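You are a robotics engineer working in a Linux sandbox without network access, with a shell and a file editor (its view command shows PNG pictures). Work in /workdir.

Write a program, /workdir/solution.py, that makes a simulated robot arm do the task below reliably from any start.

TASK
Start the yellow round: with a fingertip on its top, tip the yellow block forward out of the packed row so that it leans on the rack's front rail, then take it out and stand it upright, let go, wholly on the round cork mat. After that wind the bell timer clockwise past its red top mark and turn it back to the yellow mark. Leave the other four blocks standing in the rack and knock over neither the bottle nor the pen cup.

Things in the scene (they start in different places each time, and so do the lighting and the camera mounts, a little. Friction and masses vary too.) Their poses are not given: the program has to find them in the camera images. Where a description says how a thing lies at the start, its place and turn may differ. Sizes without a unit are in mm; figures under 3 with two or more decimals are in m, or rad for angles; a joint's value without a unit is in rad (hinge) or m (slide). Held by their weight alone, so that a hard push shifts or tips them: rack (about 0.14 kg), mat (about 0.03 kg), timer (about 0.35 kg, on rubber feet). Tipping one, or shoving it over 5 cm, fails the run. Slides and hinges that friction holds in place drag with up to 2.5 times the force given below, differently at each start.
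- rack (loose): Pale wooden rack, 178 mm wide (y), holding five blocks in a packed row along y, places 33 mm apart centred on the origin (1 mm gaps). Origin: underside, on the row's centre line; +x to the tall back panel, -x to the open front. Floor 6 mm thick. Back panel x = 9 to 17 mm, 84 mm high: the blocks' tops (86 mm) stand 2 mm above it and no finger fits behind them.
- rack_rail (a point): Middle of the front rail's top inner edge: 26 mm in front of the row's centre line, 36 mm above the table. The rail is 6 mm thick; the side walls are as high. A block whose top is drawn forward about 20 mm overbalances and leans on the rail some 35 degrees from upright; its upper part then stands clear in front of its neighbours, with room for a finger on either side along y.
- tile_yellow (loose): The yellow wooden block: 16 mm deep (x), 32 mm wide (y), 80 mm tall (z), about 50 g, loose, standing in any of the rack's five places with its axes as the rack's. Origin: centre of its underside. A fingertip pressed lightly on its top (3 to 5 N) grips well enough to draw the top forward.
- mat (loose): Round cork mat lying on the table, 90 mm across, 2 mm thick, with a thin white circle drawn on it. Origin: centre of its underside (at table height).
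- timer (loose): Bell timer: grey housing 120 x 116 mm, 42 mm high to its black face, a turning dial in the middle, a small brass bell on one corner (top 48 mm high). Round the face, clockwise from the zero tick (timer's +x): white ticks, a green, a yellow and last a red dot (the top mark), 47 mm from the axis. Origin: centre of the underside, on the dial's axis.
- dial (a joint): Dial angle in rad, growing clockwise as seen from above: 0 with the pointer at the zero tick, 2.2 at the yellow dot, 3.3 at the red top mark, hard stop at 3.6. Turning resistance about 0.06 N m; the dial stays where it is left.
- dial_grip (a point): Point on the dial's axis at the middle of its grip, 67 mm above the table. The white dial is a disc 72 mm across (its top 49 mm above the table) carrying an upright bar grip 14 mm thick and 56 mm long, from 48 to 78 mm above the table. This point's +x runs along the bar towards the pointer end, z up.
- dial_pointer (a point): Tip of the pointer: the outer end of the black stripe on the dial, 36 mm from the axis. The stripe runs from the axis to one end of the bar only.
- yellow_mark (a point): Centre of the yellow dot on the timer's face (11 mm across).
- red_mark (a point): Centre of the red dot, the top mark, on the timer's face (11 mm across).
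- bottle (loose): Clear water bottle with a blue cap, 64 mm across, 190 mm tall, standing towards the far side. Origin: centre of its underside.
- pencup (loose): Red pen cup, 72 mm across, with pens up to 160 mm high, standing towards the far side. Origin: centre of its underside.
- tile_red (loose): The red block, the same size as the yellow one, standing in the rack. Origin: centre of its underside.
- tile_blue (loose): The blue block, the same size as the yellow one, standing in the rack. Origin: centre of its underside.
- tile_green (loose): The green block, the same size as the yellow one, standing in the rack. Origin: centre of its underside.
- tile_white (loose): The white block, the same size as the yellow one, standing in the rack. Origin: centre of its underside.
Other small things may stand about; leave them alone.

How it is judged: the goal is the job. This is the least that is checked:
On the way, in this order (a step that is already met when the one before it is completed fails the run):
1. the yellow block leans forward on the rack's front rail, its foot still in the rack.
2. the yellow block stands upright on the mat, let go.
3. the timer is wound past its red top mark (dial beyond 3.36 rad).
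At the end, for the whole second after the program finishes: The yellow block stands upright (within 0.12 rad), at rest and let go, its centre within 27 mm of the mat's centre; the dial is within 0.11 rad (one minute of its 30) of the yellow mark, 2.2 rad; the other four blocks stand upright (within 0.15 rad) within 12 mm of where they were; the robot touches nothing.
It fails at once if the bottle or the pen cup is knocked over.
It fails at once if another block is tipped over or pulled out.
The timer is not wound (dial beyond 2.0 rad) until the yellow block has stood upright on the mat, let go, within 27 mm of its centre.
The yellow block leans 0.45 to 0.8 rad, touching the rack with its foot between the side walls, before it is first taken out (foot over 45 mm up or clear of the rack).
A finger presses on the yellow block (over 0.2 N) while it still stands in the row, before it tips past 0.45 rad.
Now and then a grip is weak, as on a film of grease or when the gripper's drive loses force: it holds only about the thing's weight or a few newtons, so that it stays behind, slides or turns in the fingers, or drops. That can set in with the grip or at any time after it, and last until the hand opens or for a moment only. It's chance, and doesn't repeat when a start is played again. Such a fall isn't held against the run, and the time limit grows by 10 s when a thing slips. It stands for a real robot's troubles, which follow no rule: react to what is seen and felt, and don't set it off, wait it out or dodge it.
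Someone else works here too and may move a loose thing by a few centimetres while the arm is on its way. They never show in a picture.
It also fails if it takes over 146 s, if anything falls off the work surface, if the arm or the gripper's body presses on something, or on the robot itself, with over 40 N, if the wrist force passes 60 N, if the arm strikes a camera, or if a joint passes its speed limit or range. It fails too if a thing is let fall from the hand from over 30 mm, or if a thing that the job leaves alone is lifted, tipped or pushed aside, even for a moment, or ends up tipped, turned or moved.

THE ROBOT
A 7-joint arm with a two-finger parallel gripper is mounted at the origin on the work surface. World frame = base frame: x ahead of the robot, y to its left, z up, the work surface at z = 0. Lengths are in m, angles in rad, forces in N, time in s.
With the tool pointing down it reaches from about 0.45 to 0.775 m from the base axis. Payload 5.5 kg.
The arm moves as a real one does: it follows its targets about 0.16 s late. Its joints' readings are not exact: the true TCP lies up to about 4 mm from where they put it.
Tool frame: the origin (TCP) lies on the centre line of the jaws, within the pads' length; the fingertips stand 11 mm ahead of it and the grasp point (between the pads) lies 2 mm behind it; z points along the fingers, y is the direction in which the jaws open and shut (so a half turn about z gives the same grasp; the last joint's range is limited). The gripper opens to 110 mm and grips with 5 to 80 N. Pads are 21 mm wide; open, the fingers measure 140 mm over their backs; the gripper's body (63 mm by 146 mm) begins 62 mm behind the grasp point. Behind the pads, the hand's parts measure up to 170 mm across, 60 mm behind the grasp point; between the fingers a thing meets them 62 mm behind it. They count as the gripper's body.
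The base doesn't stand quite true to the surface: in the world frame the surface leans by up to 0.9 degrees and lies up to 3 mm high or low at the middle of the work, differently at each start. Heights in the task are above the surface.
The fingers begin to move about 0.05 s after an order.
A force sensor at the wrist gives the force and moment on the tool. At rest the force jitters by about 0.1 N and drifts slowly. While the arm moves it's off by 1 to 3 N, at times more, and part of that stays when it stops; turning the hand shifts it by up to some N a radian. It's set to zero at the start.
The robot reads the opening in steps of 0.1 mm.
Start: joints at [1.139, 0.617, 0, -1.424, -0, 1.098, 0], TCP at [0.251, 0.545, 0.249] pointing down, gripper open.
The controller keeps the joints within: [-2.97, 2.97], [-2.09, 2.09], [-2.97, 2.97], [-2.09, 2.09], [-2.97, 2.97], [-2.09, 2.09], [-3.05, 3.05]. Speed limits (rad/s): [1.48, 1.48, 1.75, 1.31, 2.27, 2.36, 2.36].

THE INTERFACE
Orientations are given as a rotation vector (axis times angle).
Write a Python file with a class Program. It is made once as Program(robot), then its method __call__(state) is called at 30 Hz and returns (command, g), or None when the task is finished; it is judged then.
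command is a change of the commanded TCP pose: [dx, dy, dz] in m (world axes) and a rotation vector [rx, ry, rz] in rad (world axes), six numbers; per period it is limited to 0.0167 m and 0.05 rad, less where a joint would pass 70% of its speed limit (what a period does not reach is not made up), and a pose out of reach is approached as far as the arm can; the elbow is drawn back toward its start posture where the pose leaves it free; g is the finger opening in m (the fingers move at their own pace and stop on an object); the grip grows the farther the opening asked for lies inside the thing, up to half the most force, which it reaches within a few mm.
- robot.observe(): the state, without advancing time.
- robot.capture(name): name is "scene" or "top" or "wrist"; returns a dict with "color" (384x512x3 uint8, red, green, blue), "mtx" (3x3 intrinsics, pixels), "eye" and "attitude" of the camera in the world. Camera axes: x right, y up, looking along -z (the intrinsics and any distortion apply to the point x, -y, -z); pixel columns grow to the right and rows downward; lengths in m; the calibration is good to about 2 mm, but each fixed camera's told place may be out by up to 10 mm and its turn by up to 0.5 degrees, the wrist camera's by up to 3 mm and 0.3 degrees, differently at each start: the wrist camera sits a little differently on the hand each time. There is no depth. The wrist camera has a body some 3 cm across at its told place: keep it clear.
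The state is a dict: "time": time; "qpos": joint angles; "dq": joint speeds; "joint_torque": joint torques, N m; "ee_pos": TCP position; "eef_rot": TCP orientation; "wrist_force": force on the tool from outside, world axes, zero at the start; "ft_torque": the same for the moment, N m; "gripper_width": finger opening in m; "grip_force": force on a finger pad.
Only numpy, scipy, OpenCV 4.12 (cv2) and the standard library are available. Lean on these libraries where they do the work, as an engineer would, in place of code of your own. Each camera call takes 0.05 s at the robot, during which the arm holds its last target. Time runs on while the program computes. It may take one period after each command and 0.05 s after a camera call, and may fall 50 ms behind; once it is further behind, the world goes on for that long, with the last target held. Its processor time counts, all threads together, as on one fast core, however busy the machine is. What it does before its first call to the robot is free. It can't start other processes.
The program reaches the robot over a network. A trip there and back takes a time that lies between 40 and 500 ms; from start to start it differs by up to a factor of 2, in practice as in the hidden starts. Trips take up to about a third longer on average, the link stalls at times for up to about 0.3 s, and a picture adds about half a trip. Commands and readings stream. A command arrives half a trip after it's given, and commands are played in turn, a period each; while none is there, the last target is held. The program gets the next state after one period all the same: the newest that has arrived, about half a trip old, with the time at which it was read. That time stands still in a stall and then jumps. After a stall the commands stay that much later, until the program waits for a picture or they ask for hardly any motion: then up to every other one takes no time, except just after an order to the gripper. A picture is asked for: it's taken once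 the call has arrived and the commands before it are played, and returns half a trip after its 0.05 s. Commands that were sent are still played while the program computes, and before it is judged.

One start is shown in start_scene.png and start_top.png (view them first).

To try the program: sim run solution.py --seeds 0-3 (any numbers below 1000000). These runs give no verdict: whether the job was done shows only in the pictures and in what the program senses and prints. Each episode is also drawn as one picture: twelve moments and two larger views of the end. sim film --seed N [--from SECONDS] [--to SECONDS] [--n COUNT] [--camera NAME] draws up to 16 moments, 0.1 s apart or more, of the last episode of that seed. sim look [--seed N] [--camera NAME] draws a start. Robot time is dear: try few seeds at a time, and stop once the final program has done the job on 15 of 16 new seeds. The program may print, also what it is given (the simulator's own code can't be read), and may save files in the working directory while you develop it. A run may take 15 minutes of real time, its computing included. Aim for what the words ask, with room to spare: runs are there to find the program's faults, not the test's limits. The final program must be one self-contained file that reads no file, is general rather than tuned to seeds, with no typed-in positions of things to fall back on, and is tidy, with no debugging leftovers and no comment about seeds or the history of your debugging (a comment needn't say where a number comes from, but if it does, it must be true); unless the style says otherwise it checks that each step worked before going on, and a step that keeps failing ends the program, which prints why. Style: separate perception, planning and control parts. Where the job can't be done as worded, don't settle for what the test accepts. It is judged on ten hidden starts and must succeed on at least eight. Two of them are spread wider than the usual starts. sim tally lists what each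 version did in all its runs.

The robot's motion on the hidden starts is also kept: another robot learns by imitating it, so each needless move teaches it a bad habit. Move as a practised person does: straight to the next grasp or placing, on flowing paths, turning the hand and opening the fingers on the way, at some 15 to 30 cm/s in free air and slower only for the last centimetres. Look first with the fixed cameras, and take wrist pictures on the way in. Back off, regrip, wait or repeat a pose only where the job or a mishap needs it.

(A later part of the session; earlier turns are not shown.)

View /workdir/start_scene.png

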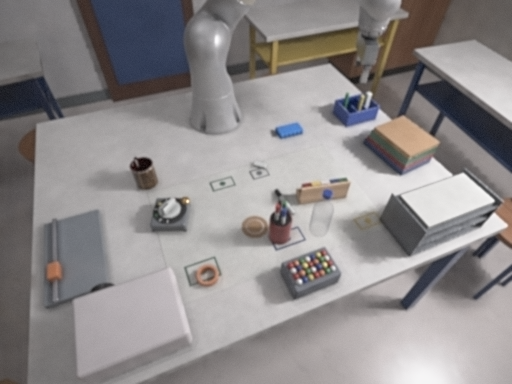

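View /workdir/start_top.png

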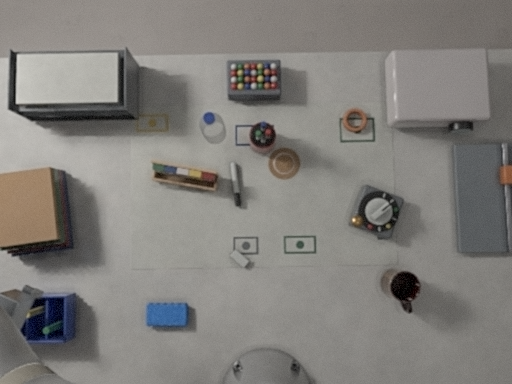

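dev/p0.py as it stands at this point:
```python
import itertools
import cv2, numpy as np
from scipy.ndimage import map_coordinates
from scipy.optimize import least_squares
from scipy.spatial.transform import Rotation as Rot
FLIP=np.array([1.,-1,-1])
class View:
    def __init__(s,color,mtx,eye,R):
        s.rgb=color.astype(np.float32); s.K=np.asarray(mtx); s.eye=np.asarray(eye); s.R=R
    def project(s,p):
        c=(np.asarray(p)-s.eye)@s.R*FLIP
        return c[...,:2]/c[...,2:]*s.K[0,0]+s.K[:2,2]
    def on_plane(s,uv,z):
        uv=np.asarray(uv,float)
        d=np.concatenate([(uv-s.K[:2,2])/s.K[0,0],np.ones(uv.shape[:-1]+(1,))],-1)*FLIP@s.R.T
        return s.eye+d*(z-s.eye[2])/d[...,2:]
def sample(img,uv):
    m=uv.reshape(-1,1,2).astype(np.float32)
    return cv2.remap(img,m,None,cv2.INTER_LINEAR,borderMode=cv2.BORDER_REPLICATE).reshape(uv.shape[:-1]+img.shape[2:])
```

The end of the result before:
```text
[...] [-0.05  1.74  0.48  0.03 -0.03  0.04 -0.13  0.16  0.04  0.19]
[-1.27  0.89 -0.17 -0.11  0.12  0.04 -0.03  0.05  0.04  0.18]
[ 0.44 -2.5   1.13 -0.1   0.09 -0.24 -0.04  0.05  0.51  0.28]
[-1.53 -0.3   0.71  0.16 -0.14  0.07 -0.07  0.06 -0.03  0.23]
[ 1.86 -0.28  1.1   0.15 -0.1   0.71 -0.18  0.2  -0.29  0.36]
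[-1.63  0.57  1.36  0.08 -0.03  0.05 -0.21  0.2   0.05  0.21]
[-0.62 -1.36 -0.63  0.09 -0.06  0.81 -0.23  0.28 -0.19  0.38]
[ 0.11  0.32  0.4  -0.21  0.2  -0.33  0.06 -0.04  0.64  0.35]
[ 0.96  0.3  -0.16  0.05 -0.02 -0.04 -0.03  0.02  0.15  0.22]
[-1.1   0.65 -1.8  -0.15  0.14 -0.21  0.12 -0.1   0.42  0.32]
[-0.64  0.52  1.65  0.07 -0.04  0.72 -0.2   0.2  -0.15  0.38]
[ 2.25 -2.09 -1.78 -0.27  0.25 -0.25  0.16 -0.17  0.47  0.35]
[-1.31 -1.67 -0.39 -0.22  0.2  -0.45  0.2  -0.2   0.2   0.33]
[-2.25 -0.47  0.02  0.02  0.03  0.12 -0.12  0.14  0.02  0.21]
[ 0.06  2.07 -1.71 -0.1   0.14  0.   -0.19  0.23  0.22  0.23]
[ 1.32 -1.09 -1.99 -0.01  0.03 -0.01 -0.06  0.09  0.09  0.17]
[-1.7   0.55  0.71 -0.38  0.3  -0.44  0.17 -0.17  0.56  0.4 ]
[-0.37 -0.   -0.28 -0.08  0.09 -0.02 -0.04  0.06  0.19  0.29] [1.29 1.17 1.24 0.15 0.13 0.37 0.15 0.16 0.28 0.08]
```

```bash
cd /workdir/dev; cat > p1.py <<'E'
from p0 import *
from scipy.ndimage import maximum_filter
HUES={'yellow':1.30,'red':0.06,'blue':-2.10,'green':2.55,'wood':0.85}
def rot_z(a):
    c,s=np.cos(a),np.sin(a);o=np.zeros_like(c)
    return np.moveaxis(np.array([[c,-s,o],[s,c,o],[o,o,o+1]]),(0,1),(-2,-1))
class V(View):
    def __init__(s,*a):
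        super().__init__(*a)
        lg=np.log(cv2.GaussianBlur(s.rgb,(0,0),.7)+10)
        px=lg[::6,::6].reshape(-1,3)
        px=px[px.mean(1)>np.median(px.mean(1))]
        lg-=np.median(px,0)
        s.light=lg.mean(2); s.rg=lg[...,0]-lg[...,1]; s.gb=lg[...,1]-lg[...,2]
    def hue(s,n,k=1.5):
        c,si=np.float32(np.cos(HUES[n])),np.float32(np.sin(HUES[n]))
        return s.rg*c+s.gb*si-k*np.abs(s.gb*c-s.rg*si)
    def plan(s,img,z,c,half,step):
        ax=[np.arange(-h,h+step/2,step)+m for m,h in zip(c,half)]
        g=np.stack(np.meshgrid(*ax,[z],indexing='ij'),-1)[:,:,0]
        uv=s.project(g).astype(np.float32)
        return cv2.remap(img,uv,None,cv2.INTER_LINEAR),g
def peaks(m,size,n):
    i=np.flatnonzero(m==cv2.dilate(m,np.ones((size,size),np.uint8)))
    return i[np.argsort(-m.flat[i])[:n]]
def find_rack(v,c,half):
    maps=np.dstack([np.tanh(np.maximum(v.hue(n),0)/.12) for n in('yellow','red','blue','green')])
    wood=np.tanh(np.maximum(v.hue('wood',1.),0)/.12)
    y,g=v.plan(v.hue('yellow'),.086,c,half,.003)
    y=cv2.blur(y,(9,5))
    seeds=g.reshape(-1,3)[peaks(y,9,8)]*[1,1,0]
    slots=np.arange(-2,3)*.033
    yaw=np.arange(-1.2,1.2,.04)
    si,yi,ki=[a.ravel() for a in np.meshgrid(np.arange(len(seeds)),np.arange(len(yaw)),np.arange(5),indexing='ij')]
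    R=rot_z(yaw[yi]);org=seeds[si]-R[:,:,1]*slots[ki][:,None]
    def look(img,pts): return sample(img,v.project(org[:,None]+np.array(pts)@R.transpose(0,2,1)))
    def S(img,pts):
        uv=v.project(org[:,None]+np.array(pts)@R.transpose(0,2,1)).astype(np.float32)
        return cv2.remap(img,uv,None,cv2.INTER_LINEAR)
    tops=S(maps,[[0,s+d,.086] for s in slots for d in(-.008,0,.008)]).reshape(-1,5,3,4).mean(2)
    perms=np.array(list(itertools.permutations(range(5),4)))
    sc=tops[:,perms,np.arange(4)].sum(2)-9*(perms[:,0]!=ki[:,None])
    frame=S(wood,[[x,y,z] for x,z in((-.029,.036),(.013,.084)) for y in np.linspace(-.08,.08,11)]).mean(1)
    tot=sc.max(1)+3*frame
    b=tot.argmax()
    return org[b],yaw[yi[b]],perms[sc[b].argmax()],tot[b],np.max(tot[np.linalg.norm(org-org[b],axis=1)>.02])
def rings(step,*bands):
    n=int(max(b[1] for b in bands)/step)+1
    r=np.hypot(*np.mgrid[-n:n+1,-n:n+1])*step
    return sum(w*((r>=a)&(r<b))/((r>=a)&(r<b)).sum() for a,b,w in bands).astype(np.float32)
def best(v,z,c,half,step,*terms):
    tot=0
    for img,bands in terms:
        m,g=v.plan(img,z,c,half,step); tot=tot+cv2.filter2D(m,-1,rings(step,*bands))
    i=np.unravel_index(tot.argmax(),tot.shape)
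    sec=tot[np.linalg.norm(g-g[i],axis=2)>.05].max()
    return g[i],tot[i],sec
def find_mat(v,c,half):
    m=np.tanh(np.maximum(v.hue('wood',1.),0)/.15)
    return best(v,.002,c,half,.003,(m,[(0,.022,.5),(.032,.043,.5),(.048,.058,-.8)]))
def find_timer(v,c,half):
    return best(v,.045,c,half,.003,(np.clip(v.light,-1.2,0),[(.0,.033,1),(.040,.054,-1)]))
def find_bottle(v,c,half):
    m=np.tanh(np.maximum(v.hue('blue'),0)/.3)
    return best(v,.185,c,half,.003,(m,[(0,.013,1),(.019,.03,-1)]))
def find_cup(v,c,half):
    m=np.tanh(np.maximum(v.hue('red'),0)/.15)
    return best(v,.095,c,half,.003,(m,[(.031,.039,1),(.048,.058,-.7)]),(np.clip(v.light,-1.,0),[(0,.03,-.7),(.048,.058,.7)]))
E
cat > t_top.py <<'E'
from p1 import *
import pickle,time
d=pickle.load(open('../data/start_0.pkl','rb'))['top']
out=[];ims=[]
for s in range(100):
    im=cv2.imread(f'../looks/top_{s}.png');t=time.time()
    v=V(im[...,::-1],d['mtx'],[.43,0,1.37],Rot.from_rotvec([.078,-.07,-1.585]).as_matrix())
    c,h=(.6,0),(.3,.5)
    r=find_rack(v,c,h);m=find_mat(v,c,h);ti=find_timer(v,c,h);b=find_bottle(v,(.7,0),(.22,.5));cu=find_cup(v,(.7,0),(.22,.5))
    row=np.r_[r[0][:2],r[1],r[2][0],r[3:],m[0][:2],m[1:],ti[0][:2],ti[1:],b[0][:2],b[1:],cu[0][:2],cu[1:]];out.append(row)
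    im=im.copy()
    for p in [m[0],ti[0],b[0],cu[0]]: cv2.drawMarker(im,tuple(v.project(p).round().astype(int).tolist()),(0,255,0),0,8)
    a=[tuple(v.project(r[0]+rot_z(r[1])@[-.045,y,.036]).round().astype(int).tolist()) for y in(-.089,.089)];cv2.line(im,*a,(0,255,0))
    ims.append(im[60:320,90:450])
print(time.time()-t)
out=np.array(out);np.save('layout.npy',out);np.set_printoptions(linewidth=200,suppress=True,precision=2)
print('rack x y yaw k sc sec | mat | timer | bottle | cup');print(np.percentile(out,[0,5,50,95,100],axis=0))
for i in(4,8,12,16,20): print(i,np.sort(out[:,i]-out[:,i+1])[:5],np.argsort(out[:,i]-out[:,i+1])[:5])
w=[]
for i in(4,8,12,16,20): w+=list(np.argsort(out[:,i]-out[:,i+1])[:4])
cv2.imwrite('../pics/m0.png',np.vstack([np.hstack([ims[j] for j in w[i*4:i*4+4]]) for i in range(5)]))
yb=out[:,:2]+np.c_[-np.sin(out[:,2]),np.cos(out[:,2])]*(out[:,3:4]-2)*.033
for n,a in dict(yb=yb,rack=out[:,:2],mat=out[:,6:8],timer=out[:,10:12]).items():
    print(n,'r',np.percentile(np.linalg.norm(a,axis=1),[0,5,50,95,100]))
    for k,b in dict(bottle=out[:,14:16],cup=out[:,18:20],rack=out[:,:2],timer=out[:,10:12]).items(): print('  ',k,np.sort(np.linalg.norm(a-b,axis=1))[:8]*1000)
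E
python3 t_top.py
```

View /workdir/pics/m0.png

```text
0.05628252029418945
rack x y yaw k sc sec | mat | timer | bottle | cup
[[ 0.43  0.06 -0.24  0.    3.91  3.12  0.41 -0.15  0.48  0.35  0.33 -0.39  0.58  0.22  0.65  0.01  0.46  0.1   0.62 -0.26  0.56  0.42]
 [ 0.46  0.09 -0.2   0.    5.16  4.27  0.44 -0.14  0.64  0.37  0.42 -0.38  0.6   0.28  0.67  0.06  0.54  0.17  0.66 -0.23  0.73  0.45]
 [ 0.59  0.19 -0.04  2.    5.77  4.84  0.52 -0.02  0.79  0.46  0.53 -0.26  0.81  0.34  0.73  0.17  0.73  0.31  0.71 -0.12  0.94  0.52]
 [ 0.69  0.32  0.16  4.    6.17  5.7   0.65  0.09  0.85  0.55  0.62 -0.14  0.88  0.41  0.78  0.27  0.81  0.47  0.76 -0.02  1.09  0.62]
 [ 0.7   0.35  0.32  4.    6.25  5.86  0.68  0.19  0.86  0.59  0.65 -0.1   0.9   0.5   0.81  0.3   0.84  0.62  0.78  0.01  1.21  0.8 ]]
4 [0.19 0.2  0.2  0.21 0.21] [29 70 86 28 96]
8 [0.03 0.13 0.18 0.2  0.21] [79 70 71 95 58]
12 [0.21 0.23 0.23 0.25 0.26] [38 20 72 25 54]
16 [0.12 0.14 0.18 0.18 0.19] [16 63 69  9 65]
20 [0.1  0.11 0.11 0.16 0.18] [41 98 42 89 73]
yb r [0.45 0.49 0.63 0.71 0.73]
   bottle [80.78 85.33 89.5  91.09 93.   96.19 96.61 98.68]
   cup [132.82 148.98 163.36 167.92 183.88 190.23 198.3  206.89]
   rack [0. 0. 0. 0. 0. 0. 0. 0.]
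   timer [228.65 239.49 258.38 270.73 280.94 285.02 292.25 313.44]
rack r [0.46 0.5  0.63 0.71 0.73]
   bottle [ 80.78  83.16  89.5   90.1   93.    93.84  98.94 101.87]
   cup [177.25 185.69 196.25 196.54 198.3  206.89 215.54 216.47]
   rack [0. 0. 0. 0. 0. 0. 0. 0.]
   timer [219.13 260.35 290.61 292.25 292.44 305.02 308.63 313.84]
mat r [0.42 0.44 0.52 0.66 0.69]
   bottle [ 91.24  97.72 108.42 112.33 126.57 136.82 139.85 145.52]
   cup [ 80.61 109.2  111.16 112.33 114.98 121.49 121.49 124.85]
   rack [ 53.09 116.04 116.07 126.14 129.   132.97 146.5  148.49]
   timer [115.76 121.56 124.45 131.21 134.47 138.81 139.17 139.17]
timer r [0.47 0.49 0.59 0.67 0.7 ]
   bottle [272.36 282.14 285.   286.56 293.83 297.06 300.27 310.1 ]
   cup [135.93 137.12 141.38 144.25 145.8  147.12 147.12 148.49]
   rack [219.13 260.35 290.61 292.25 292.44 305.02 308.63 313.84]
   timer [0. 0. 0. 0. 0. 0. 0. 0.]
```

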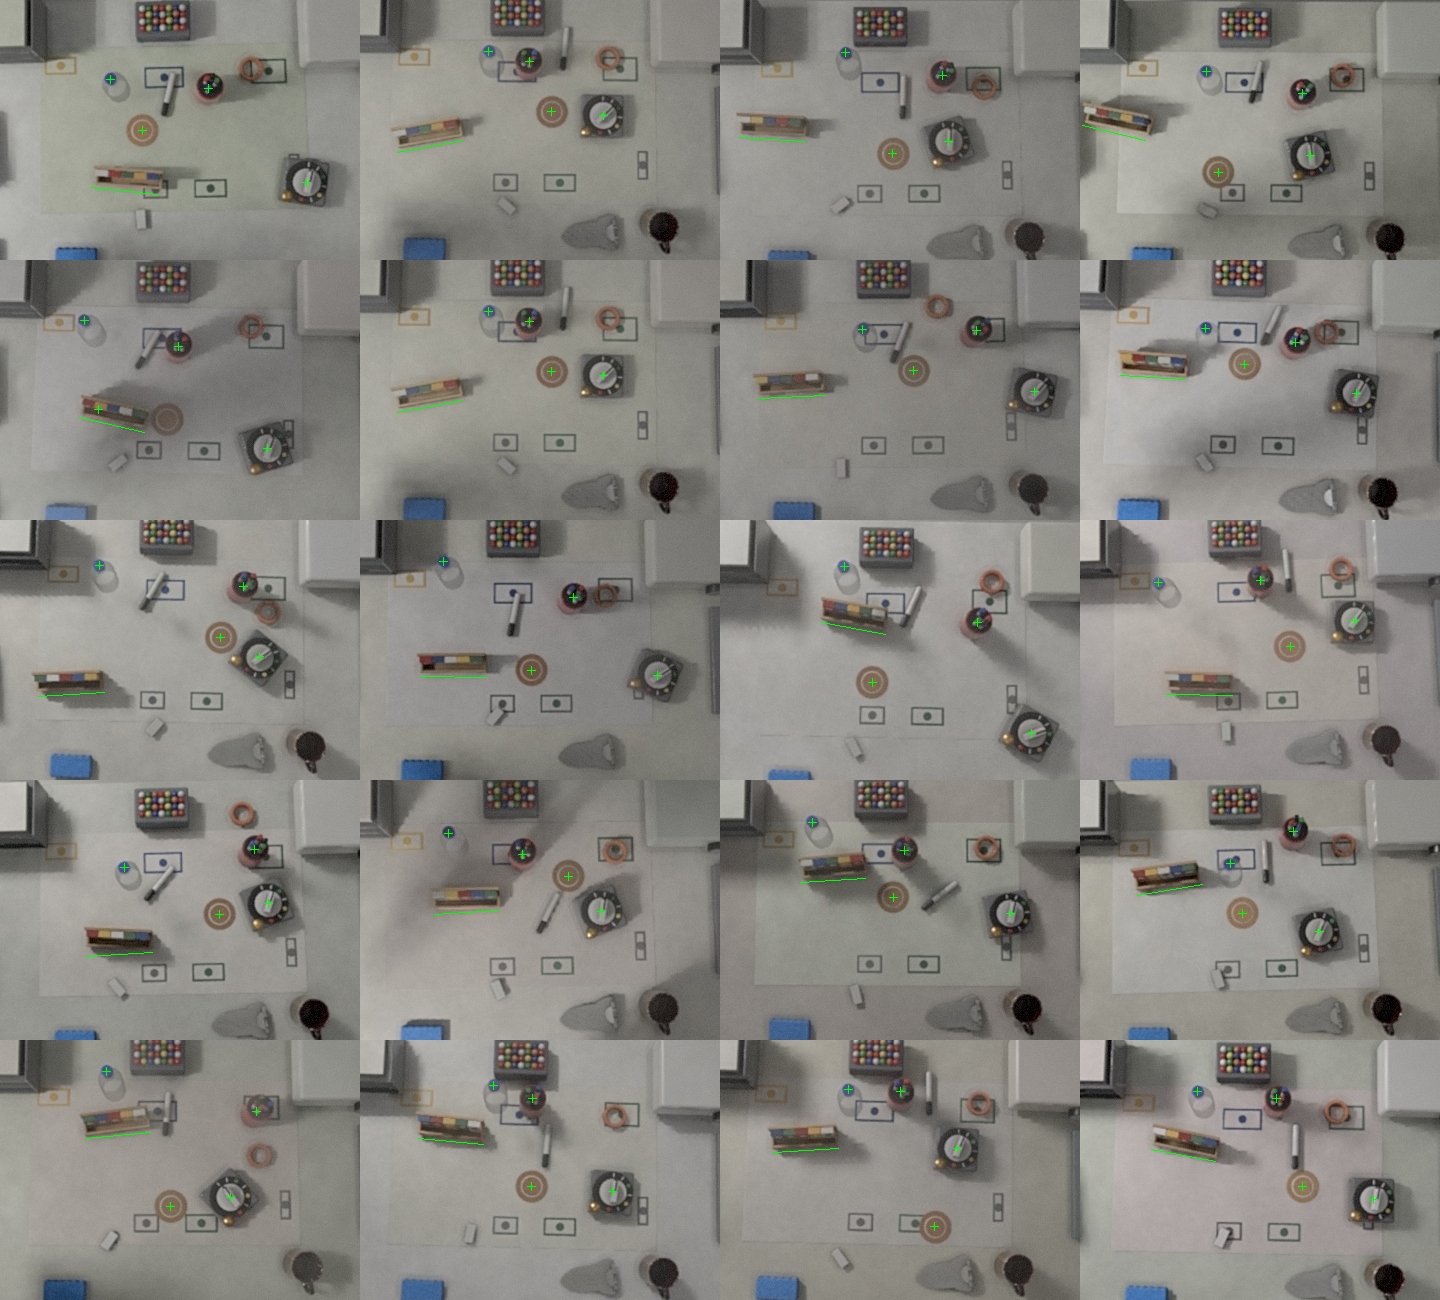

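```bash
cd /workdir/dev; (cat p0.py; tail -n +2 p1.py; cat <<'E'
import pickle,os
DOWN=np.diag([-1.,1,-1])
def hand(p): return Rot.from_euler('ZYX',p[3:]).as_matrix()@DOWN
class Program:
    def __init__(s,robot):
        s.r=robot;s.gen=s.run();s.log=[];s.pics=[];s.g=.11;s.pose=None
    def __call__(s,st):
        s.st=st
        c=next(s.gen,None)
        s.log.append((st,s.pose.copy(),s.g))
        if c is None:
            pickle.dump((s.log,s.pics),open('/workdir/data/ex0.pkl','wb'))
        return c
    def step(s,p):
        d=np.r_[p[:3]-s.pose[:3],Rot.from_matrix(hand(p)@hand(s.pose).T).as_rotvec()];s.pose=np.array(p);return d,s.g
    def move(s,p,v=.25):
        p=np.array(p,float);T=max(np.linalg.norm(p[:3]-s.pose[:3])/v,np.abs(p[3:]-s.pose[3:]).max()/1.)
        n=int(T*30)+1;w=np.hanning(14);a=np.cumsum(np.convolve(np.ones(n),w));a/=a[-1];p0=s.pose.copy()
        for t in a: yield s.step(p0+t*(p-p0))
    def wait(s,n):
        for _ in range(n): yield s.step(s.pose)
    def pic(s,n,tag):
        c=s.r.capture(n);s.pics.append((tag,c,s.r.observe(),s.pose.copy()));return V(c['color'],c['mtx'],c['eye'],Rot.from_rotvec(c['attitude']).as_matrix())
    def run(s):
        s.pose=np.r_[s.st['ee_pos'],Rot.from_matrix(Rot.from_rotvec(s.st['eef_rot']).as_matrix()@DOWN).as_euler('ZYX')]
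        v=s.pic('top','top');s.pic('wrist','start')
        c,h=(.6,0),(.3,.5)
        o,yaw,perm,*_=find_rack(v,c,h);m=find_mat(v,c,h)[0];t=find_timer(v,c,h)[0]
        y=o+rot_z(yaw)@[0,(perm[0]-2)*.033,0]
        s.g=0
        yield from s.move([y[0]-.01,y[1],.14,yaw,0,0]);s.pic('wrist','rack0');s.pic('wrist','rack1')
        yield from s.move([y[0],y[1],.115,yaw,-.2,0]);yield from s.wait(5);s.pic('wrist','rack2')
        yield from s.move([m[0]-.02,m[1],.15,0,0,0]);s.pic('wrist','mat')
        yield from s.move([m[0],m[1],.025,0,0,0],.15);yield from s.wait(10)
        f0=s.st['wrist_force'][2]
        for i in range(200):
            if s.st['wrist_force'][2]-f0>4:break
            yield s.step(s.pose-[0,0,.005/30,0,0,0])
        yield from s.wait(25)
        yield from s.move(s.pose+[0,0,.003,0,0,0],.003)
        s.g=.05
        yield from s.move([m[0],m[1],.15,0,0,0])
        yield from s.move([t[0],t[1],.13,-.6,0,0]);s.pic('wrist','timer')
        yield from s.move([t[0],t[1],.11,-2.9,0,0]);yield from s.wait(15);s.pic('wrist','timer2');s.pic('scene','scene')
E
) > ex0.py; cd ..; sim run dev/ex0.py --seeds 0; python3 - <<'E'
import pickle,cv2,numpy as np
log,pics=pickle.load(open('data/ex0.pkl','rb'))
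ims=[p[1]['color'][...,::-1] for p in pics[2:8]]
cv2.imwrite('pics/m0.png',np.vstack([np.hstack(ims[:3]),np.hstack(ims[3:])]))
np.set_printoptions(linewidth=200,suppress=True,precision=4)
for t,c,st,p in pics: print(t,st['time'],c['eye'],st['ee_pos'],p)
for i,(st,p,g) in enumerate(log):
    if i%4==0: print(i,round(st['time'],2),p[:4],(st['ee_pos']-p[:3])*1e3,st['wrist_force'].round(1),round(st['gripper_width'],4),round(st['grip_force'],1),st['qpos'].round(2))
E
```

View /workdir/pics/m0.png

```text
seed 0: ran (22.54 s)
  peaks (forces smoothed over 0.04 s; joint_speed as a share of its limit): {'wrist_N': 59.29, 'joint_speed': 0.68}
seed 0 drawn, picture: /workdir/pics/film_3_0.png
1 run
top 0.35 [ 0.4321 -0.0148  1.3615] [0.2511 0.5449 0.2485] [ 0.2511  0.5449  0.2485  1.139  -0.0016  0.    ]
start 0.8417 [0.2906 0.6    0.3747] [0.2511 0.5449 0.2485] [ 0.2511  0.5449  0.2485  1.139  -0.0016  0.    ]
rack0 3.8167 [0.6225 0.1429 0.2674] [0.5626 0.1634 0.1401] [ 0.563  0.163  0.14  -0.2    0.     0.   ]
rack1 4.2917 [0.6258 0.1372 0.266 ] [0.563 0.163 0.14 ] [ 0.563  0.163  0.14  -0.2    0.     0.   ]
rack2 5.6333 [0.6102 0.1423 0.252 ] [0.573 0.163 0.115] [ 0.573  0.163  0.115 -0.2   -0.2    0.   ]
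mat 7.0 [0.7148 0.1039 0.2734] [0.6554 0.1154 0.1476] [0.661 0.112 0.15  0.    0.    0.   ]
timer 16.825 [ 0.4933 -0.2538  0.2549] [ 0.445  -0.2087  0.1279] [ 0.45  -0.212  0.13  -0.6    0.     0.   ]
timer2 20.6 [ 0.3784 -0.2114  0.2347] [ 0.4448 -0.2089  0.1079] [ 0.45  -0.212  0.11  -2.9    0.     0.   ]
scene 21.1 [ 1.2277 -0.3206  0.9251] [ 0.4449 -0.2089  0.1079] [ 0.45  -0.212  0.11  -2.9    0.     0.   ]
0 0.0 [0.2511 0.5449 0.2485 1.139 ] [0. 0. 0.] [0. 0. 0.] 0.1106 0.0 [ 1.14  0.62  0.   -1.42 -0.    1.1   0.  ]
4 0.96 [0.253  0.5426 0.2478 1.1308] [-1.9094  2.3374  0.665 ] [-0.1  0.1  0.2] 0.1106 0.0 [ 1.14  0.62 -0.   -1.42  0.    1.1  -0.  ]
8 1.11 [0.2647 0.5283 0.2438 1.0806] [-13.5916  16.6495   4.7315] [ 0.1  0.  -0.1] 0.1106 0.0 [ 1.14  0.62 -0.   -1.42 -0.    1.1  -0.  ]
12 1.23 [0.2843 0.5042 0.237  0.9963] [-33.2342  40.688   11.5543] [-0.1 -0.1 -0.2] 0.0989 0.0 [ 1.14  0.62 -0.   -1.42  0.    1.1   0.  ]
16 1.37 [0.3048 0.4792 0.2298 0.9085] [-53.1208  65.0278  18.4654] [-0.9  1.5  0.1] 0.048 0.0 [ 1.14  0.62 -0.   -1.43  0.    1.1   0.  ]
20 1.5 [0.3252 0.4542 0.2227 0.8207] [-68.4766  83.8566  23.7667] [-1.3  2.2  0.4] 0.005 0.0 [ 1.13  0.61 -0.01 -1.44  0.    1.09  0.01]
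24 1.64 [0.3457 0.4291 0.2156 0.7329] [-73.9723  90.96    25.7314] [-0.2  0.9  1.4] 0.0004 0.0 [ 1.11  0.6  -0.02 -1.48  0.02  1.06  0.03]
28 1.77 [0.3661 0.4041 0.2085 0.6451] [-75.3449  92.9477  26.2838] [-0.3  1.1 -0.2] 0.0004 0.0 [ 1.07  0.58 -0.05 -1.52  0.03  1.04  0.05]
32 1.91 [0.3866 0.379  0.2014 0.5573] [-75.6009  93.3799  26.3974] [ 0.6 -0.3  0.2] 0.0004 0.0 [ 1.04  0.57 -0.07 -1.56  0.04  1.01  0.07]
36 2.04 [0.4071 0.354  0.1943 0.4695] [-75.6526  93.4769  26.422 ] [ 1.1  0.1 -0.2] 0.0004 0.0 [ 1.    0.56 -0.09 -1.6   0.06  0.98  0.09]
40 2.17 [0.4275 0.3289 0.1871 0.3817] [-75.6685  93.4989  26.4331] [-0.3 -0.1  0. ] 0.0004 0.0 [ 0.96  0.56 -0.11 -1.63  0.07  0.96  0.11]
44 2.3 [0.448  0.3039 0.18   0.2939] [-76.9539  95.0698  26.8785] [0.6 0.6 0.5] 0.0004 0.0 [ 0.92  0.56 -0.13 -1.65  0.08  0.94  0.13]
48 2.43 [0.4684 0.2788 0.1729 0.2061] [-76.9696  95.0902  26.891 ] [ 1.  -0.1 -0.7] 0.0004 0.0 [ 0.87  0.57 -0.15 -1.66  0.1   0.92  0.15]
52 2.58 [0.4889 0.2538 0.1658 0.1183] [-75.6872  93.5713  26.4794] [ 0.5 -0.6  0.2] 0.0004 0.0 [ 0.82  0.57 -0.16 -1.67  0.11  0.9   0.17]
56 2.71 [0.5093 0.2287 0.1587 0.0305] [-75.7258  93.5614  26.4671] [ 0.8  0.  -0.6] 0.0004 0.0 [ 0.77  0.59 -0.18 -1.68  0.13  0.89  0.18]
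60 2.84 [ 0.5298  0.2037  0.1516 -0.0573] [-75.7341  93.5788  26.4785] [ 1.  -0.8  0.1] 0.0004 0.0 [ 0.72  0.6  -0.19 -1.67  0.14  0.88  0.2 ]
64 2.97 [ 0.5494  0.1797  0.1447 -0.1416] [-76.2136  94.1566  26.6508] [ 1.4 -0.4  0.6] 0.0004 0.0 [ 0.67  0.62 -0.21 -1.66  0.16  0.87  0.22]
68 3.11 [ 0.5611  0.1653  0.1407 -0.1918] [-66.1741  81.8782  23.1633] [ 1.9 -0.  -0.1] 0.0004 0.0 [ 0.62  0.65 -0.22 -1.64  0.17  0.87  0.24]
72 3.23 [ 0.563  0.163  0.14  -0.2  ] [-48.9276  60.7448  17.1948] [ 1.5 -1.5 -0.5] 0.0004 0.0 [ 0.57  0.67 -0.23 -1.62  0.19  0.87  0.26]
76 4.36 [ 0.5631  0.163   0.1398 -0.2   ] [-0.0808 -0.01    0.1713] [ 1.3 -1.2 -0. ] 0.0004 0.0 [ 0.44  0.75 -0.23 -1.54  0.2   0.88  0.34]
80 4.5 [ 0.5647  0.163   0.1356 -0.2   ] [-1.7484 -0.0054  4.3652] [ 1.4 -1.3  0. ] 0.0004 0.0 [ 0.44  0.75 -0.23 -1.54  0.2   0.88  0.34]
84 4.62 [ 0.5692  0.163   0.1245 -0.2   ] [-6.2056  0.0003 15.5343] [ 1.1 -1.4 -0.1] 0.0004 0.0 [ 0.44  0.75 -0.23 -1.54  0.2   0.88  0.34]
88 4.77 [ 0.5725  0.163   0.1163 -0.2   ] [-9.4301  0.0009 23.5867] [ 1.2 -1.5  0.1] 0.0004 0.0 [ 0.43  0.75 -0.22 -1.54  0.2   0.88  0.34]
92 4.9 [ 0.573  0.163  0.115 -0.2  ] [-9.1669 -0.0609 23.2636] [ 2.  -1.7  1. ] 0.0004 0.0 [ 0.43  0.74 -0.22 -1.55  0.19  0.86  0.35]
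96 5.03 [ 0.573  0.163  0.115 -0.2  ] [-6.217  -0.2535 16.17  ] [ 1.8 -1.8  0.5] 0.0004 0.0 [ 0.45  0.74 -0.22 -1.59  0.17  0.77  0.37]
100 5.66 [ 0.5731  0.163   0.115  -0.1999] [-0.058  -0.0345  0.0051] [ 1.5 -1.5  0.3] 0.0004 0.0 [ 0.49  0.73 -0.23 -1.68  0.1   0.58  0.45]
104 5.79 [ 0.5779  0.1602  0.1169 -0.1889] [-4.9007  2.8251 -1.9438] [ 1.4 -1.6  0.5] 0.0004 0.0 [ 0.49  0.73 -0.23 -1.68  0.1   0.57  0.45]
108 5.93 [ 0.597   0.1491  0.1246 -0.1454] [-24.0387  13.9232  -9.5667] [ 1.3 -1.3  0.3] 0.0004 0.0 [ 0.49  0.73 -0.23 -1.68  0.1   0.57  0.45]
112 6.07 [ 0.6238  0.1336  0.1352 -0.0846] [-50.7852  29.4667 -20.2002] [ 1.1 -1.3  0.5] 0.0004 0.0 [ 0.49  0.73 -0.23 -1.68  0.1   0.57  0.45]
116 6.2 [ 0.6483  0.1194  0.145  -0.0288] [-73.4308  42.6205 -29.2294] [-0.4 -0.6  0. ] 0.0004 0.0 [ 0.48  0.73 -0.22 -1.67  0.09  0.58  0.45]
120 6.32 [ 0.6599  0.1126  0.1496 -0.0025] [-76.0851  44.4653 -30.4365] [-1.5 -0.8  0. ] 0.0004 0.0 [ 0.44  0.74 -0.2  -1.63  0.09  0.63  0.41]
124 6.47 [0.661 0.112 0.15  0.   ] [-54.1368  32.2839 -22.0945] [ 0.4 -1.6  0.2] 0.0004 0.0 [ 0.36  0.77 -0.16 -1.52  0.09  0.74  0.31]
128 7.09 [0.6611 0.112  0.1492 0.    ] [-5.4191  3.1724 -1.4393] [ 1.1 -1.  -0. ] 0.0004 0.0 [ 0.23  0.87 -0.09 -1.25  0.08  1.01  0.14]
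132 7.23 [0.6624 0.112  0.141  0.    ] [-6.6215  3.1203  6.8604] [ 1.2 -1.   0. ] 0.0004 0.0 [ 0.23  0.88 -0.09 -1.25  0.08  1.01  0.14]
136 7.36 [0.6652 0.112  0.1236 0.    ] [-9.3795  3.1061 24.3152] [ 1.3 -1.1 -0.1] 0.0004 0.0 [ 0.23  0.88 -0.09 -1.25  0.08  1.01  0.14]
140 7.5 [0.6683 0.112  0.1043 0.    ] [-12.3787   3.115   43.275 ] [ 1.1 -1.2  0.5] 0.0004 0.0 [ 0.23  0.88 -0.09 -1.25  0.08  1.01  0.14]
144 7.63 [0.6714 0.112  0.0851 0.    ] [-14.7221   3.1305  58.5829] [ 1.  -1.1  1.3] 0.0004 0.0 [ 0.22  0.88 -0.08 -1.25  0.07  1.    0.14]
148 7.77 [0.6745 0.112  0.0659 0.    ] [-15.8187   3.1328  65.8573] [ 1.  -0.9  0.9] 0.0004 0.0 [ 0.22  0.9  -0.08 -1.24  0.07  0.99  0.14]
152 7.89 [0.6775 0.112  0.0467 0.    ] [-16.343    3.1284  68.8361] [ 1.6 -0.7  0.7] 0.0004 0.0 [ 0.22  0.93 -0.07 -1.24  0.07  0.97  0.14]
156 8.03 [0.6801 0.112  0.0309 0.    ] [-15.8755   3.1218  65.8843] [ 1.3 -1.1 -0.3] 0.0004 0.0 [ 0.21  0.96 -0.07 -1.22  0.07  0.94  0.15]
160 8.16 [0.681  0.112  0.0252 0.    ] [-13.7101   3.1266  52.3871] [ 0.8 -1.3  0.2] 0.0004 0.0 [ 0.21  1.   -0.06 -1.21  0.06  0.92  0.15]
164 8.29 [0.681 0.112 0.025 0.   ] [-10.6723   3.1299  33.4364] [ 1.8 -1.1 -0.2] 0.0004 0.0 [ 0.2   1.03 -0.06 -1.2   0.06  0.9   0.15]
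168 8.43 [0.681 0.112 0.025 0.   ] [-7.7308  3.1204 14.3753] [ 1.  -1.6 -0.7] 0.0004 0.0 [ 0.2   1.07 -0.06 -1.18  0.06  0.88  0.15]
172 8.57 [0.681 0.112 0.025 0.   ] [-6.0737  3.0827  2.9043] [ 1.7 -1.2 -1.3] 0.0004 0.0 [ 0.2   1.09 -0.05 -1.17  0.06  0.87  0.15]
176 8.7 [0.681  0.112  0.0245 0.    ] [-5.4294  3.0816 -0.5416] [ 1.4 -1.3 -0.2] 0.0004 0.0 [ 0.2   1.1  -0.05 -1.16  0.05  0.87  0.15]
180 8.83 [0.681  0.112  0.0238 0.    ] [-5.2164  3.0939 -0.7452] [ 1.2 -1.2  0. ] 0.0004 0.0 [ 0.2   1.1  -0.05 -1.16  0.05  0.87  0.15]
184 8.97 [0.681  0.112  0.0232 0.    ] [-5.1619  3.1067 -0.2547] [ 1.2 -1.2  0.2] 0.0004 0.0 [ 0.19  1.1  -0.05 -1.16  0.05  0.87  0.15]
188 9.1 [0.681  0.112  0.0225 0.    ] [-5.1419  3.1109  0.1971] [ 1.2 -1.   0.3] 0.0004 0.0 [ 0.19  1.1  -0.04 -1.16  0.05  0.87  0.16]
192 9.23 [0.681  0.112  0.0218 0.    ] [-5.1458  3.1119  0.3182] [ 1.2 -1.1  0.1] 0.0004 0.0 [ 0.19  1.1  -0.04 -1.16  0.04  0.87  0.16]
196 9.37 [0.681  0.112  0.0212 0.    ] [-5.1497  3.1148  0.3404] [ 1.5 -1.2  0.1] 0.0004 0.0 [ 0.19  1.1  -0.04 -1.16  0.04  0.87  0.16]
200 9.45 [0.681  0.112  0.0205 0.    ] [-5.1488  3.1094  0.6023] [ 1.3 -1.1  0.1] 0.0004 0.0 [ 0.19  1.1  -0.04 -1.16  0.04  0.87  0.16]
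204 9.63 [0.681  0.112  0.0198 0.    ] [-5.1512  3.1022  0.3475] [ 1.5 -1.2  0.1] 0.0004 0.0 [ 0.19  1.1  -0.04 -1.16  0.04  0.86  0.16]
208 9.75 [0.681  0.112  0.0192 0.    ] [-5.1585  3.0947  0.468 ] [ 1.1 -1.4  0.1] 0.0004 0.0 [ 0.19  1.11 -0.03 -1.16  0.04  0.86  0.16]
212 9.9 [0.681  0.112  0.0185 0.    ] [-5.1527  3.1113  0.4951] [ 1.2 -1.1  0.1] 0.0004 0.0 [ 0.19  1.11 -0.03 -1.16  0.03  0.86  0.16]
216 10.03 [0.681  0.112  0.0178 0.    ] [-5.1516  3.1004  0.5555] [ 1.2 -1.1 -0.2] 0.0004 0.0 [ 0.19  1.11 -0.03 -1.16  0.03  0.86  0.16]
220 10.16 [0.681  0.112  0.0172 0.    ] [-5.158   3.1007  0.5424] [ 1.3 -1.   0.2] 0.0004 0.0 [ 0.19  1.11 -0.03 -1.16  0.03  0.86  0.17]
224 10.28 [0.681  0.112  0.0165 0.    ] [-5.1448  3.1006  0.61  ] [ 1.4 -1.2  0.2] 0.0004 0.0 [ 0.18  1.11 -0.03 -1.16  0.03  0.86  0.17]
228 10.43 [0.681  0.112  0.0158 0.    ] [-5.1432  3.0955  0.5678] [ 1.5 -1.2  0.2] 0.0004 0.0 [ 0.18  1.11 -0.03 -1.16  0.03  0.86  0.17]
232 10.57 [0.681  0.112  0.0152 0.    ] [-5.1434  3.1013  0.5251] [ 1.2 -1.3  0.2] 0.0004 0.0 [ 0.18  1.11 -0.03 -1.16  0.03  0.86  0.17]
236 10.7 [0.681  0.112  0.0145 0.    ] [-5.1403  3.0998  0.5282] [ 1.6 -1.2  0.2] 0.0004 0.0 [ 0.18  1.11 -0.02 -1.16  0.02  0.86  0.17]
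240 10.83 [0.681  0.112  0.0138 0.    ] [-5.1478  3.1107  0.5153] [ 1.2 -1.3  0.2] 0.0004 0.0 [ 0.18  1.11 -0.02 -1.16  0.02  0.86  0.17]
244 10.96 [0.681  0.112  0.0133 0.    ] [-5.1332  3.1009  0.4383] [ 0.1 -1.4  5.2] 0.0004 2.6 [ 0.18  1.12 -0.02 -1.16  0.02  0.86  0.17]
248 11.1 [0.681  0.112  0.0133 0.    ] [-5.0408  3.1298  0.1968] [-4.8 -2.5 20.8] 0.0004 10.4 [ 0.18  1.12 -0.02 -1.16  0.02  0.86  0.17]
252 11.23 [0.681  0.112  0.0133 0.    ] [-4.8521  3.1438  0.0213] [-9.1 -2.9 35.4] 0.0004 17.8 [ 0.18  1.12 -0.02 -1.16  0.02  0.86  0.17]
256 11.37 [0.681  0.112  0.0133 0.    ] [-4.6678  3.1738 -0.1212] [-13.6  -3.8  49.9] 0.0004 25.0 [ 0.18  1.12 -0.02 -1.16  0.02  0.86  0.17]
260 11.5 [0.681  0.112  0.0133 0.    ] [-4.5473  3.1932 -0.1865] [-15.   -3.9  54.9] 0.0004 27.6 [ 0.18  1.12 -0.02 -1.16  0.02  0.86  0.17]
264 11.62 [0.681  0.112  0.0133 0.    ] [-4.5368  3.1993 -0.1988] [-15.7  -4.1  56.5] 0.0004 28.3 [ 0.18  1.12 -0.02 -1.16  0.02  0.86  0.17]
268 11.76 [0.681  0.112  0.0133 0.    ] [-4.5337  3.2057 -0.1981] [-15.8  -4.1  56.7] 0.0004 28.4 [ 0.18  1.12 -0.02 -1.16  0.02  0.86  0.17]
272 11.9 [0.681  0.112  0.0133 0.    ] [-4.538   3.2089 -0.2185] [-15.8  -4.1  56.7] 0.0004 28.5 [ 0.18  1.12 -0.02 -1.16  0.01  0.86  0.17]
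276 12.03 [0.681  0.112  0.0135 0.    ] [-4.5357  3.216  -0.3819] [-16.   -4.2  56.7] 0.0004 28.5 [ 0.18  1.12 -0.01 -1.16  0.01  0.86  0.17]
280 12.15 [0.681  0.112  0.0139 0.    ] [-4.5286  3.2087 -0.7459] [-15.8  -4.1  56.8] 0.0004 28.5 [ 0.18  1.12 -0.01 -1.16  0.01  0.86  0.18]
284 12.29 [0.681  0.112  0.0143 0.    ] [-4.5321  3.1993 -1.1483] [-15.9  -4.1  56.6] 0.0004 28.4 [ 0.18  1.12 -0.01 -1.16  0.01  0.86  0.18]
288 12.43 [0.681  0.112  0.0147 0.    ] [-4.5473  3.2093 -1.5269] [-15.   -3.8  54.1] 0.0004 27.2 [ 0.18  1.12 -0.01 -1.16  0.01  0.86  0.18]
292 12.57 [0.681  0.112  0.0151 0.    ] [-4.5797  3.2027 -1.8464] [-12.5  -3.4  47. ] 0.0004 23.6 [ 0.18  1.12 -0.01 -1.16  0.01  0.86  0.18]
296 12.69 [0.681  0.112  0.0155 0.    ] [-4.6018  3.1897 -2.1673] [-9.2 -3.  38.5] 0.0004 19.3 [ 0.18  1.12 -0.01 -1.16  0.01  0.86  0.18]
300 12.82 [0.681  0.112  0.0159 0.    ] [-4.6236  3.1976 -2.4599] [-5.3 -2.2 29. ] 0.0004 14.5 [ 0.18  1.12 -0.01 -1.16  0.01  0.86  0.18]
304 12.95 [0.681  0.112  0.0162 0.    ] [-4.649   3.1896 -2.6895] [-2.1 -1.7 20.2] 0.0004 10.1 [ 0.18  1.12 -0.01 -1.16  0.01  0.86  0.18]
308 13.1 [0.681  0.112  0.0163 0.    ] [-4.68    3.1896 -2.6685] [ 1.9 -0.9 10.1] 0.0004 5.1 [ 0.18  1.12 -0.01 -1.16  0.01  0.86  0.18]
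312 13.22 [0.681  0.112  0.0163 0.    ] [-4.7752  3.171  -2.537 ] [ 2.5 -1.1  4.2] 0.0004 2.0 [ 0.18  1.12 -0.01 -1.16  0.01  0.86  0.18]
316 13.37 [0.681  0.112  0.0193 0.    ] [-5.0577  3.1186 -5.3493] [ 1.4 -1.1  0.6] 0.0004 0.2 [ 0.18  1.12 -0.01 -1.16  0.01  0.86  0.18]
320 13.49 [0.681  0.112  0.0373 0.    ] [ -5.134    3.0991 -23.1603] [ 1.  -1.1  0.1] 0.0004 0.0 [ 0.17  1.11 -0.01 -1.16  0.01  0.86  0.18]
324 13.62 [0.681  0.112  0.0674 0.    ] [ -5.1428   3.0804 -53.2663] [ 1.2 -1.2  0.1] 0.0052 0.0 [ 0.17  1.11 -0.01 -1.16  0.01  0.86  0.18]
328 13.77 [0.681  0.112  0.0989 0.    ] [ -5.2242   3.0941 -83.8046] [ 1.1 -1.1 -0.6] 0.0449 0.0 [ 0.17  1.11 -0.01 -1.16  0.01  0.86  0.18]
332 13.9 [0.681  0.112  0.1291 0.    ] [  -5.3647    3.077  -105.399 ] [ 0.8 -1.5 -1.9] 0.0497 0.0 [ 0.17  1.1  -0.01 -1.16  0.01  0.87  0.18]
336 14.03 [0.681  0.112  0.1471 0.    ] [  -5.1614    3.102  -101.4834] [ 0.8 -0.9 -0.7] 0.05 0.0 [ 0.17  1.06 -0.01 -1.17  0.    0.9   0.18]
340 14.16 [0.681 0.112 0.15  0.   ] [ -4.9171   3.143  -77.1949] [ 1.3 -0.4 -0.1] 0.05 0.0 [ 0.17  1.02 -0.01 -1.17  0.    0.94  0.18]
344 14.3 [ 0.6808  0.1117  0.15   -0.0006] [ -4.544    3.5036 -44.6495] [ 1.4 -0.7  0.7] 0.05 0.0 [ 0.17  0.97 -0.01 -1.17  0.    0.98  0.18]
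348 14.43 [ 0.6751  0.1037  0.1495 -0.0153] [  1.1629  11.4342 -18.5561] [ 1.3 -1.   1.2] 0.05 0.0 [ 0.17  0.94 -0.01 -1.17  0.    1.02  0.18]
352 14.57 [ 0.6593  0.0816  0.1481 -0.0564] [16.8422 33.5745 -4.5477] [ 1.4 -1.4  1.4] 0.05 0.0 [ 0.17  0.92 -0.01 -1.16  0.    1.04  0.18]
356 14.69 [ 0.6401  0.0546  0.1465 -0.1062] [35.8127 60.4367  0.4092] [ 1.5 -0.9  0.2] 0.05 0.0 [ 0.17  0.92 -0.01 -1.16  0.    1.05  0.18]
360 14.83 [ 0.6208  0.0276  0.1448 -0.1562] [52.7383 84.4206  2.6473] [ 1.9  0.5 -0. ] 0.05 0.0 [ 0.17  0.91 -0.01 -1.18  0.    1.04  0.18]
364 14.96 [ 0.6016  0.0006  0.1431 -0.2062] [63.5074 99.3445  3.6935] [2.  0.2 0.7] 0.05 0.0 [ 0.16  0.89 -0.01 -1.22  0.01  1.02  0.19]
368 15.1 [ 0.5823 -0.0264  0.1415 -0.2562] [ 66.015  102.2465   3.9653] [1.5 0.  0.7] 0.05 0.0 [ 0.13  0.85 -0.02 -1.3   0.02  0.98  0.19]
372 15.23 [ 0.5631 -0.0534  0.1398 -0.3062] [ 66.8272 103.0659   4.0686] [ 1.9 -1.  -0.4] 0.05 0.0 [ 0.1   0.81 -0.03 -1.38  0.02  0.94  0.2 ]
376 15.37 [ 0.5438 -0.0804  0.1381 -0.3563] [ 66.9729 103.1927   4.0801] [ 1.7 -1.8 -0.1] 0.05 0.0 [ 0.07  0.77 -0.04 -1.46  0.03  0.9   0.2 ]
380 15.5 [ 0.5246 -0.1074  0.1365 -0.4062] [ 66.9847 103.1833   4.0835] [ 1.7 -1.8  0.7] 0.05 0.0 [ 0.03  0.74 -0.05 -1.53  0.04  0.86  0.2 ]
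384 15.62 [ 0.5053 -0.1344  0.1348 -0.4562] [ 68.1725 104.8386   4.1857] [ 2.6 -1.3  0.2] 0.05 0.0 [-0.01  0.71 -0.06 -1.59  0.05  0.83  0.19]
388 15.77 [ 0.4861 -0.1614  0.1331 -0.5062] [ 66.9529 103.1235   4.0842] [ 1.8 -1.7  0.2] 0.05 0.0 [-0.05  0.68 -0.07 -1.65  0.06  0.8   0.18]
392 15.9 [ 0.4671 -0.188   0.1315 -0.5556] [ 66.6863 102.7594   4.0577] [ 1.9 -1.6 -0.2] 0.05 0.0 [-0.09  0.66 -0.08 -1.71  0.07  0.77  0.17]
396 16.03 [ 0.4535 -0.2071  0.1303 -0.591 ] [61.0374 94.8475  3.5633] [ 2.  -1.9  0.5] 0.05 0.0 [-0.14  0.64 -0.09 -1.75  0.08  0.74  0.16]
400 16.17 [ 0.45   -0.2119  0.13   -0.5999] [45.2135 72.6654  2.1909] [ 1.2 -2.3  0.1] 0.05 0.0 [-0.19  0.62 -0.1  -1.79  0.09  0.72  0.14]
404 16.86 [ 0.45   -0.212   0.13   -0.6003] [-5.0136  3.2665 -2.1103] [ 1.3 -2.1  0.1] 0.05 0.0 [-0.34  0.59 -0.12 -1.86  0.1   0.68  0.09]
408 16.98 [ 0.45   -0.212   0.1298 -0.6237] [-5.1199  3.1377 -1.9161] [ 1.5 -2.   0.2] 0.05 0.0 [-0.34  0.59 -0.12 -1.86  0.1   0.68  0.09]
412 17.12 [ 0.45   -0.212   0.129  -0.7167] [-5.1405  3.108  -1.1129] [ 1.4 -2.2  0.1] 0.05 0.0 [-0.34  0.59 -0.12 -1.86  0.1   0.68  0.09]
416 17.26 [ 0.45   -0.212   0.1279 -0.8464] [-5.1355  3.1414  0.0068] [ 1.4 -2.   0.2] 0.05 0.0 [-0.34  0.59 -0.12 -1.86  0.1   0.68  0.09]
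420 17.39 [ 0.45   -0.212   0.1267 -0.9779] [-5.1319  3.128   1.0855] [ 1.5 -2.2  0.1] 0.05 0.0 [-0.34  0.59 -0.12 -1.86  0.1   0.68  0.1 ]
424 17.53 [ 0.45   -0.212   0.1256 -1.1093] [-5.157   3.0847  1.7418] [ 1.4 -1.9 -0.7] 0.05 0.0 [-0.34  0.6  -0.13 -1.86  0.11  0.68  0.15]
428 17.66 [ 0.45   -0.212   0.1244 -1.2407] [-5.1736  3.096   2.0689] [ 0.9 -1.7  0.2] 0.05 0.0 [-0.32  0.6  -0.15 -1.86  0.12  0.68  0.23]
432 17.78 [ 0.45   -0.212   0.1233 -1.3721] [-5.1945  3.127   2.2071] [ 0.9 -2.5  0.1] 0.05 0.0 [-0.3   0.6  -0.17 -1.86  0.14  0.68  0.33]
436 17.92 [ 0.45   -0.212   0.1221 -1.5036] [-5.1875  3.1225  2.2207] [ 1.1 -2.1  0.2] 0.05 0.0 [-0.28  0.61 -0.2  -1.86  0.17  0.68  0.44]
440 18.07 [ 0.45  -0.212  0.121 -1.635] [-5.1824  3.1245  2.0832] [ 0.6 -2.2  0.3] 0.05 0.0 [-0.26  0.61 -0.23 -1.86  0.19  0.68  0.56]
444 18.2 [ 0.45   -0.212   0.1199 -1.7664] [-5.1852  3.1135  2.0871] [ 0.2 -3.6 -0.4] 0.05 0.0 [-0.24  0.62 -0.25 -1.86  0.21  0.68  0.68]
448 18.32 [ 0.45   -0.212   0.1187 -1.8979] [-5.1839  3.1188  2.1572] [ 0.6 -3.   0.7] 0.05 0.0 [-0.22  0.62 -0.27 -1.86  0.24  0.69  0.79]
452 18.46 [ 0.45   -0.212   0.1176 -2.0293] [-5.1802  3.1148  2.1613] [-0.  -3.2  0.2] 0.05 0.0 [-0.2   0.63 -0.3  -1.86  0.26  0.69  0.9 ]
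456 18.6 [ 0.45   -0.212   0.1164 -2.1607] [-5.1749  3.1237  2.0953] [-0.8 -2.7  0.3] 0.05 0.0 [-0.18  0.64 -0.32 -1.86  0.28  0.69  1.02]
460 18.72 [ 0.45   -0.212   0.1153 -2.2921] [-5.1819  3.122   2.2334] [-0.2 -3.1  0.3] 0.05 0.0 [-0.17  0.64 -0.34 -1.86  0.3   0.69  1.12]
464 18.86 [ 0.45   -0.212   0.1141 -2.4236] [-5.1901  3.117   2.1589] [-0.4 -2.4  0.1] 0.05 0.0 [-0.16  0.65 -0.36 -1.85  0.32  0.7   1.25]
468 19.0 [ 0.45  -0.212  0.113 -2.555] [-5.1742  3.1147  2.1004] [-1.  -3.8  0.1] 0.05 0.0 [-0.14  0.65 -0.38 -1.85  0.34  0.7   1.37]
472 19.13 [ 0.45   -0.212   0.1119 -2.6864] [-5.1736  3.1086  2.1034] [-1.2 -3.5  0.3] 0.05 0.0 [-0.13  0.66 -0.39 -1.85  0.36  0.7   1.49]
476 19.27 [ 0.45   -0.212   0.1108 -2.8126] [-5.1765  3.1091  2.0528] [-1.8 -2.9 -0. ] 0.05 0.0 [-0.12  0.67 -0.41 -1.85  0.37  0.71  1.6 ]
480 19.39 [ 0.45   -0.212   0.1101 -2.8877] [-5.1718  3.1144  1.6341] [-1.4 -2.7 -0.1] 0.05 0.0 [-0.11  0.67 -0.43 -1.85  0.39  0.71  1.71]
484 19.53 [ 0.45  -0.212  0.11  -2.9  ] [-5.1706  3.1129  0.5338] [-1.7 -2.8  0.1] 0.05 0.0 [-0.09  0.68 -0.44 -1.85  0.41  0.71  1.84]
488 19.67 [ 0.45  -0.212  0.11  -2.9  ] [-5.1672  3.1169 -0.5972] [-1.8 -2.2 -0.3] 0.05 0.0 [-0.08  0.69 -0.46 -1.85  0.43  0.72  1.95]
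492 19.8 [ 0.45  -0.212  0.11  -2.9  ] [-5.1628  3.1073 -1.5252] [-1.9 -2.1  0.1] 0.05 0.0 [-0.08  0.69 -0.46 -1.85  0.44  0.72  2.05]
496 19.93 [ 0.45  -0.212  0.11  -2.9  ] [-5.1585  3.1159 -1.98  ] [-1.8 -2.2  0. ] 0.05 0.0 [-0.08  0.69 -0.46 -1.85  0.43  0.72  2.11]
500 20.07 [ 0.45  -0.212  0.11  -2.9  ] [-5.1695  3.111  -2.1126] [-1.6 -2.3  0. ] 0.05 0.0 [-0.09  0.69 -0.44 -1.85  0.42  0.71  2.13]
```

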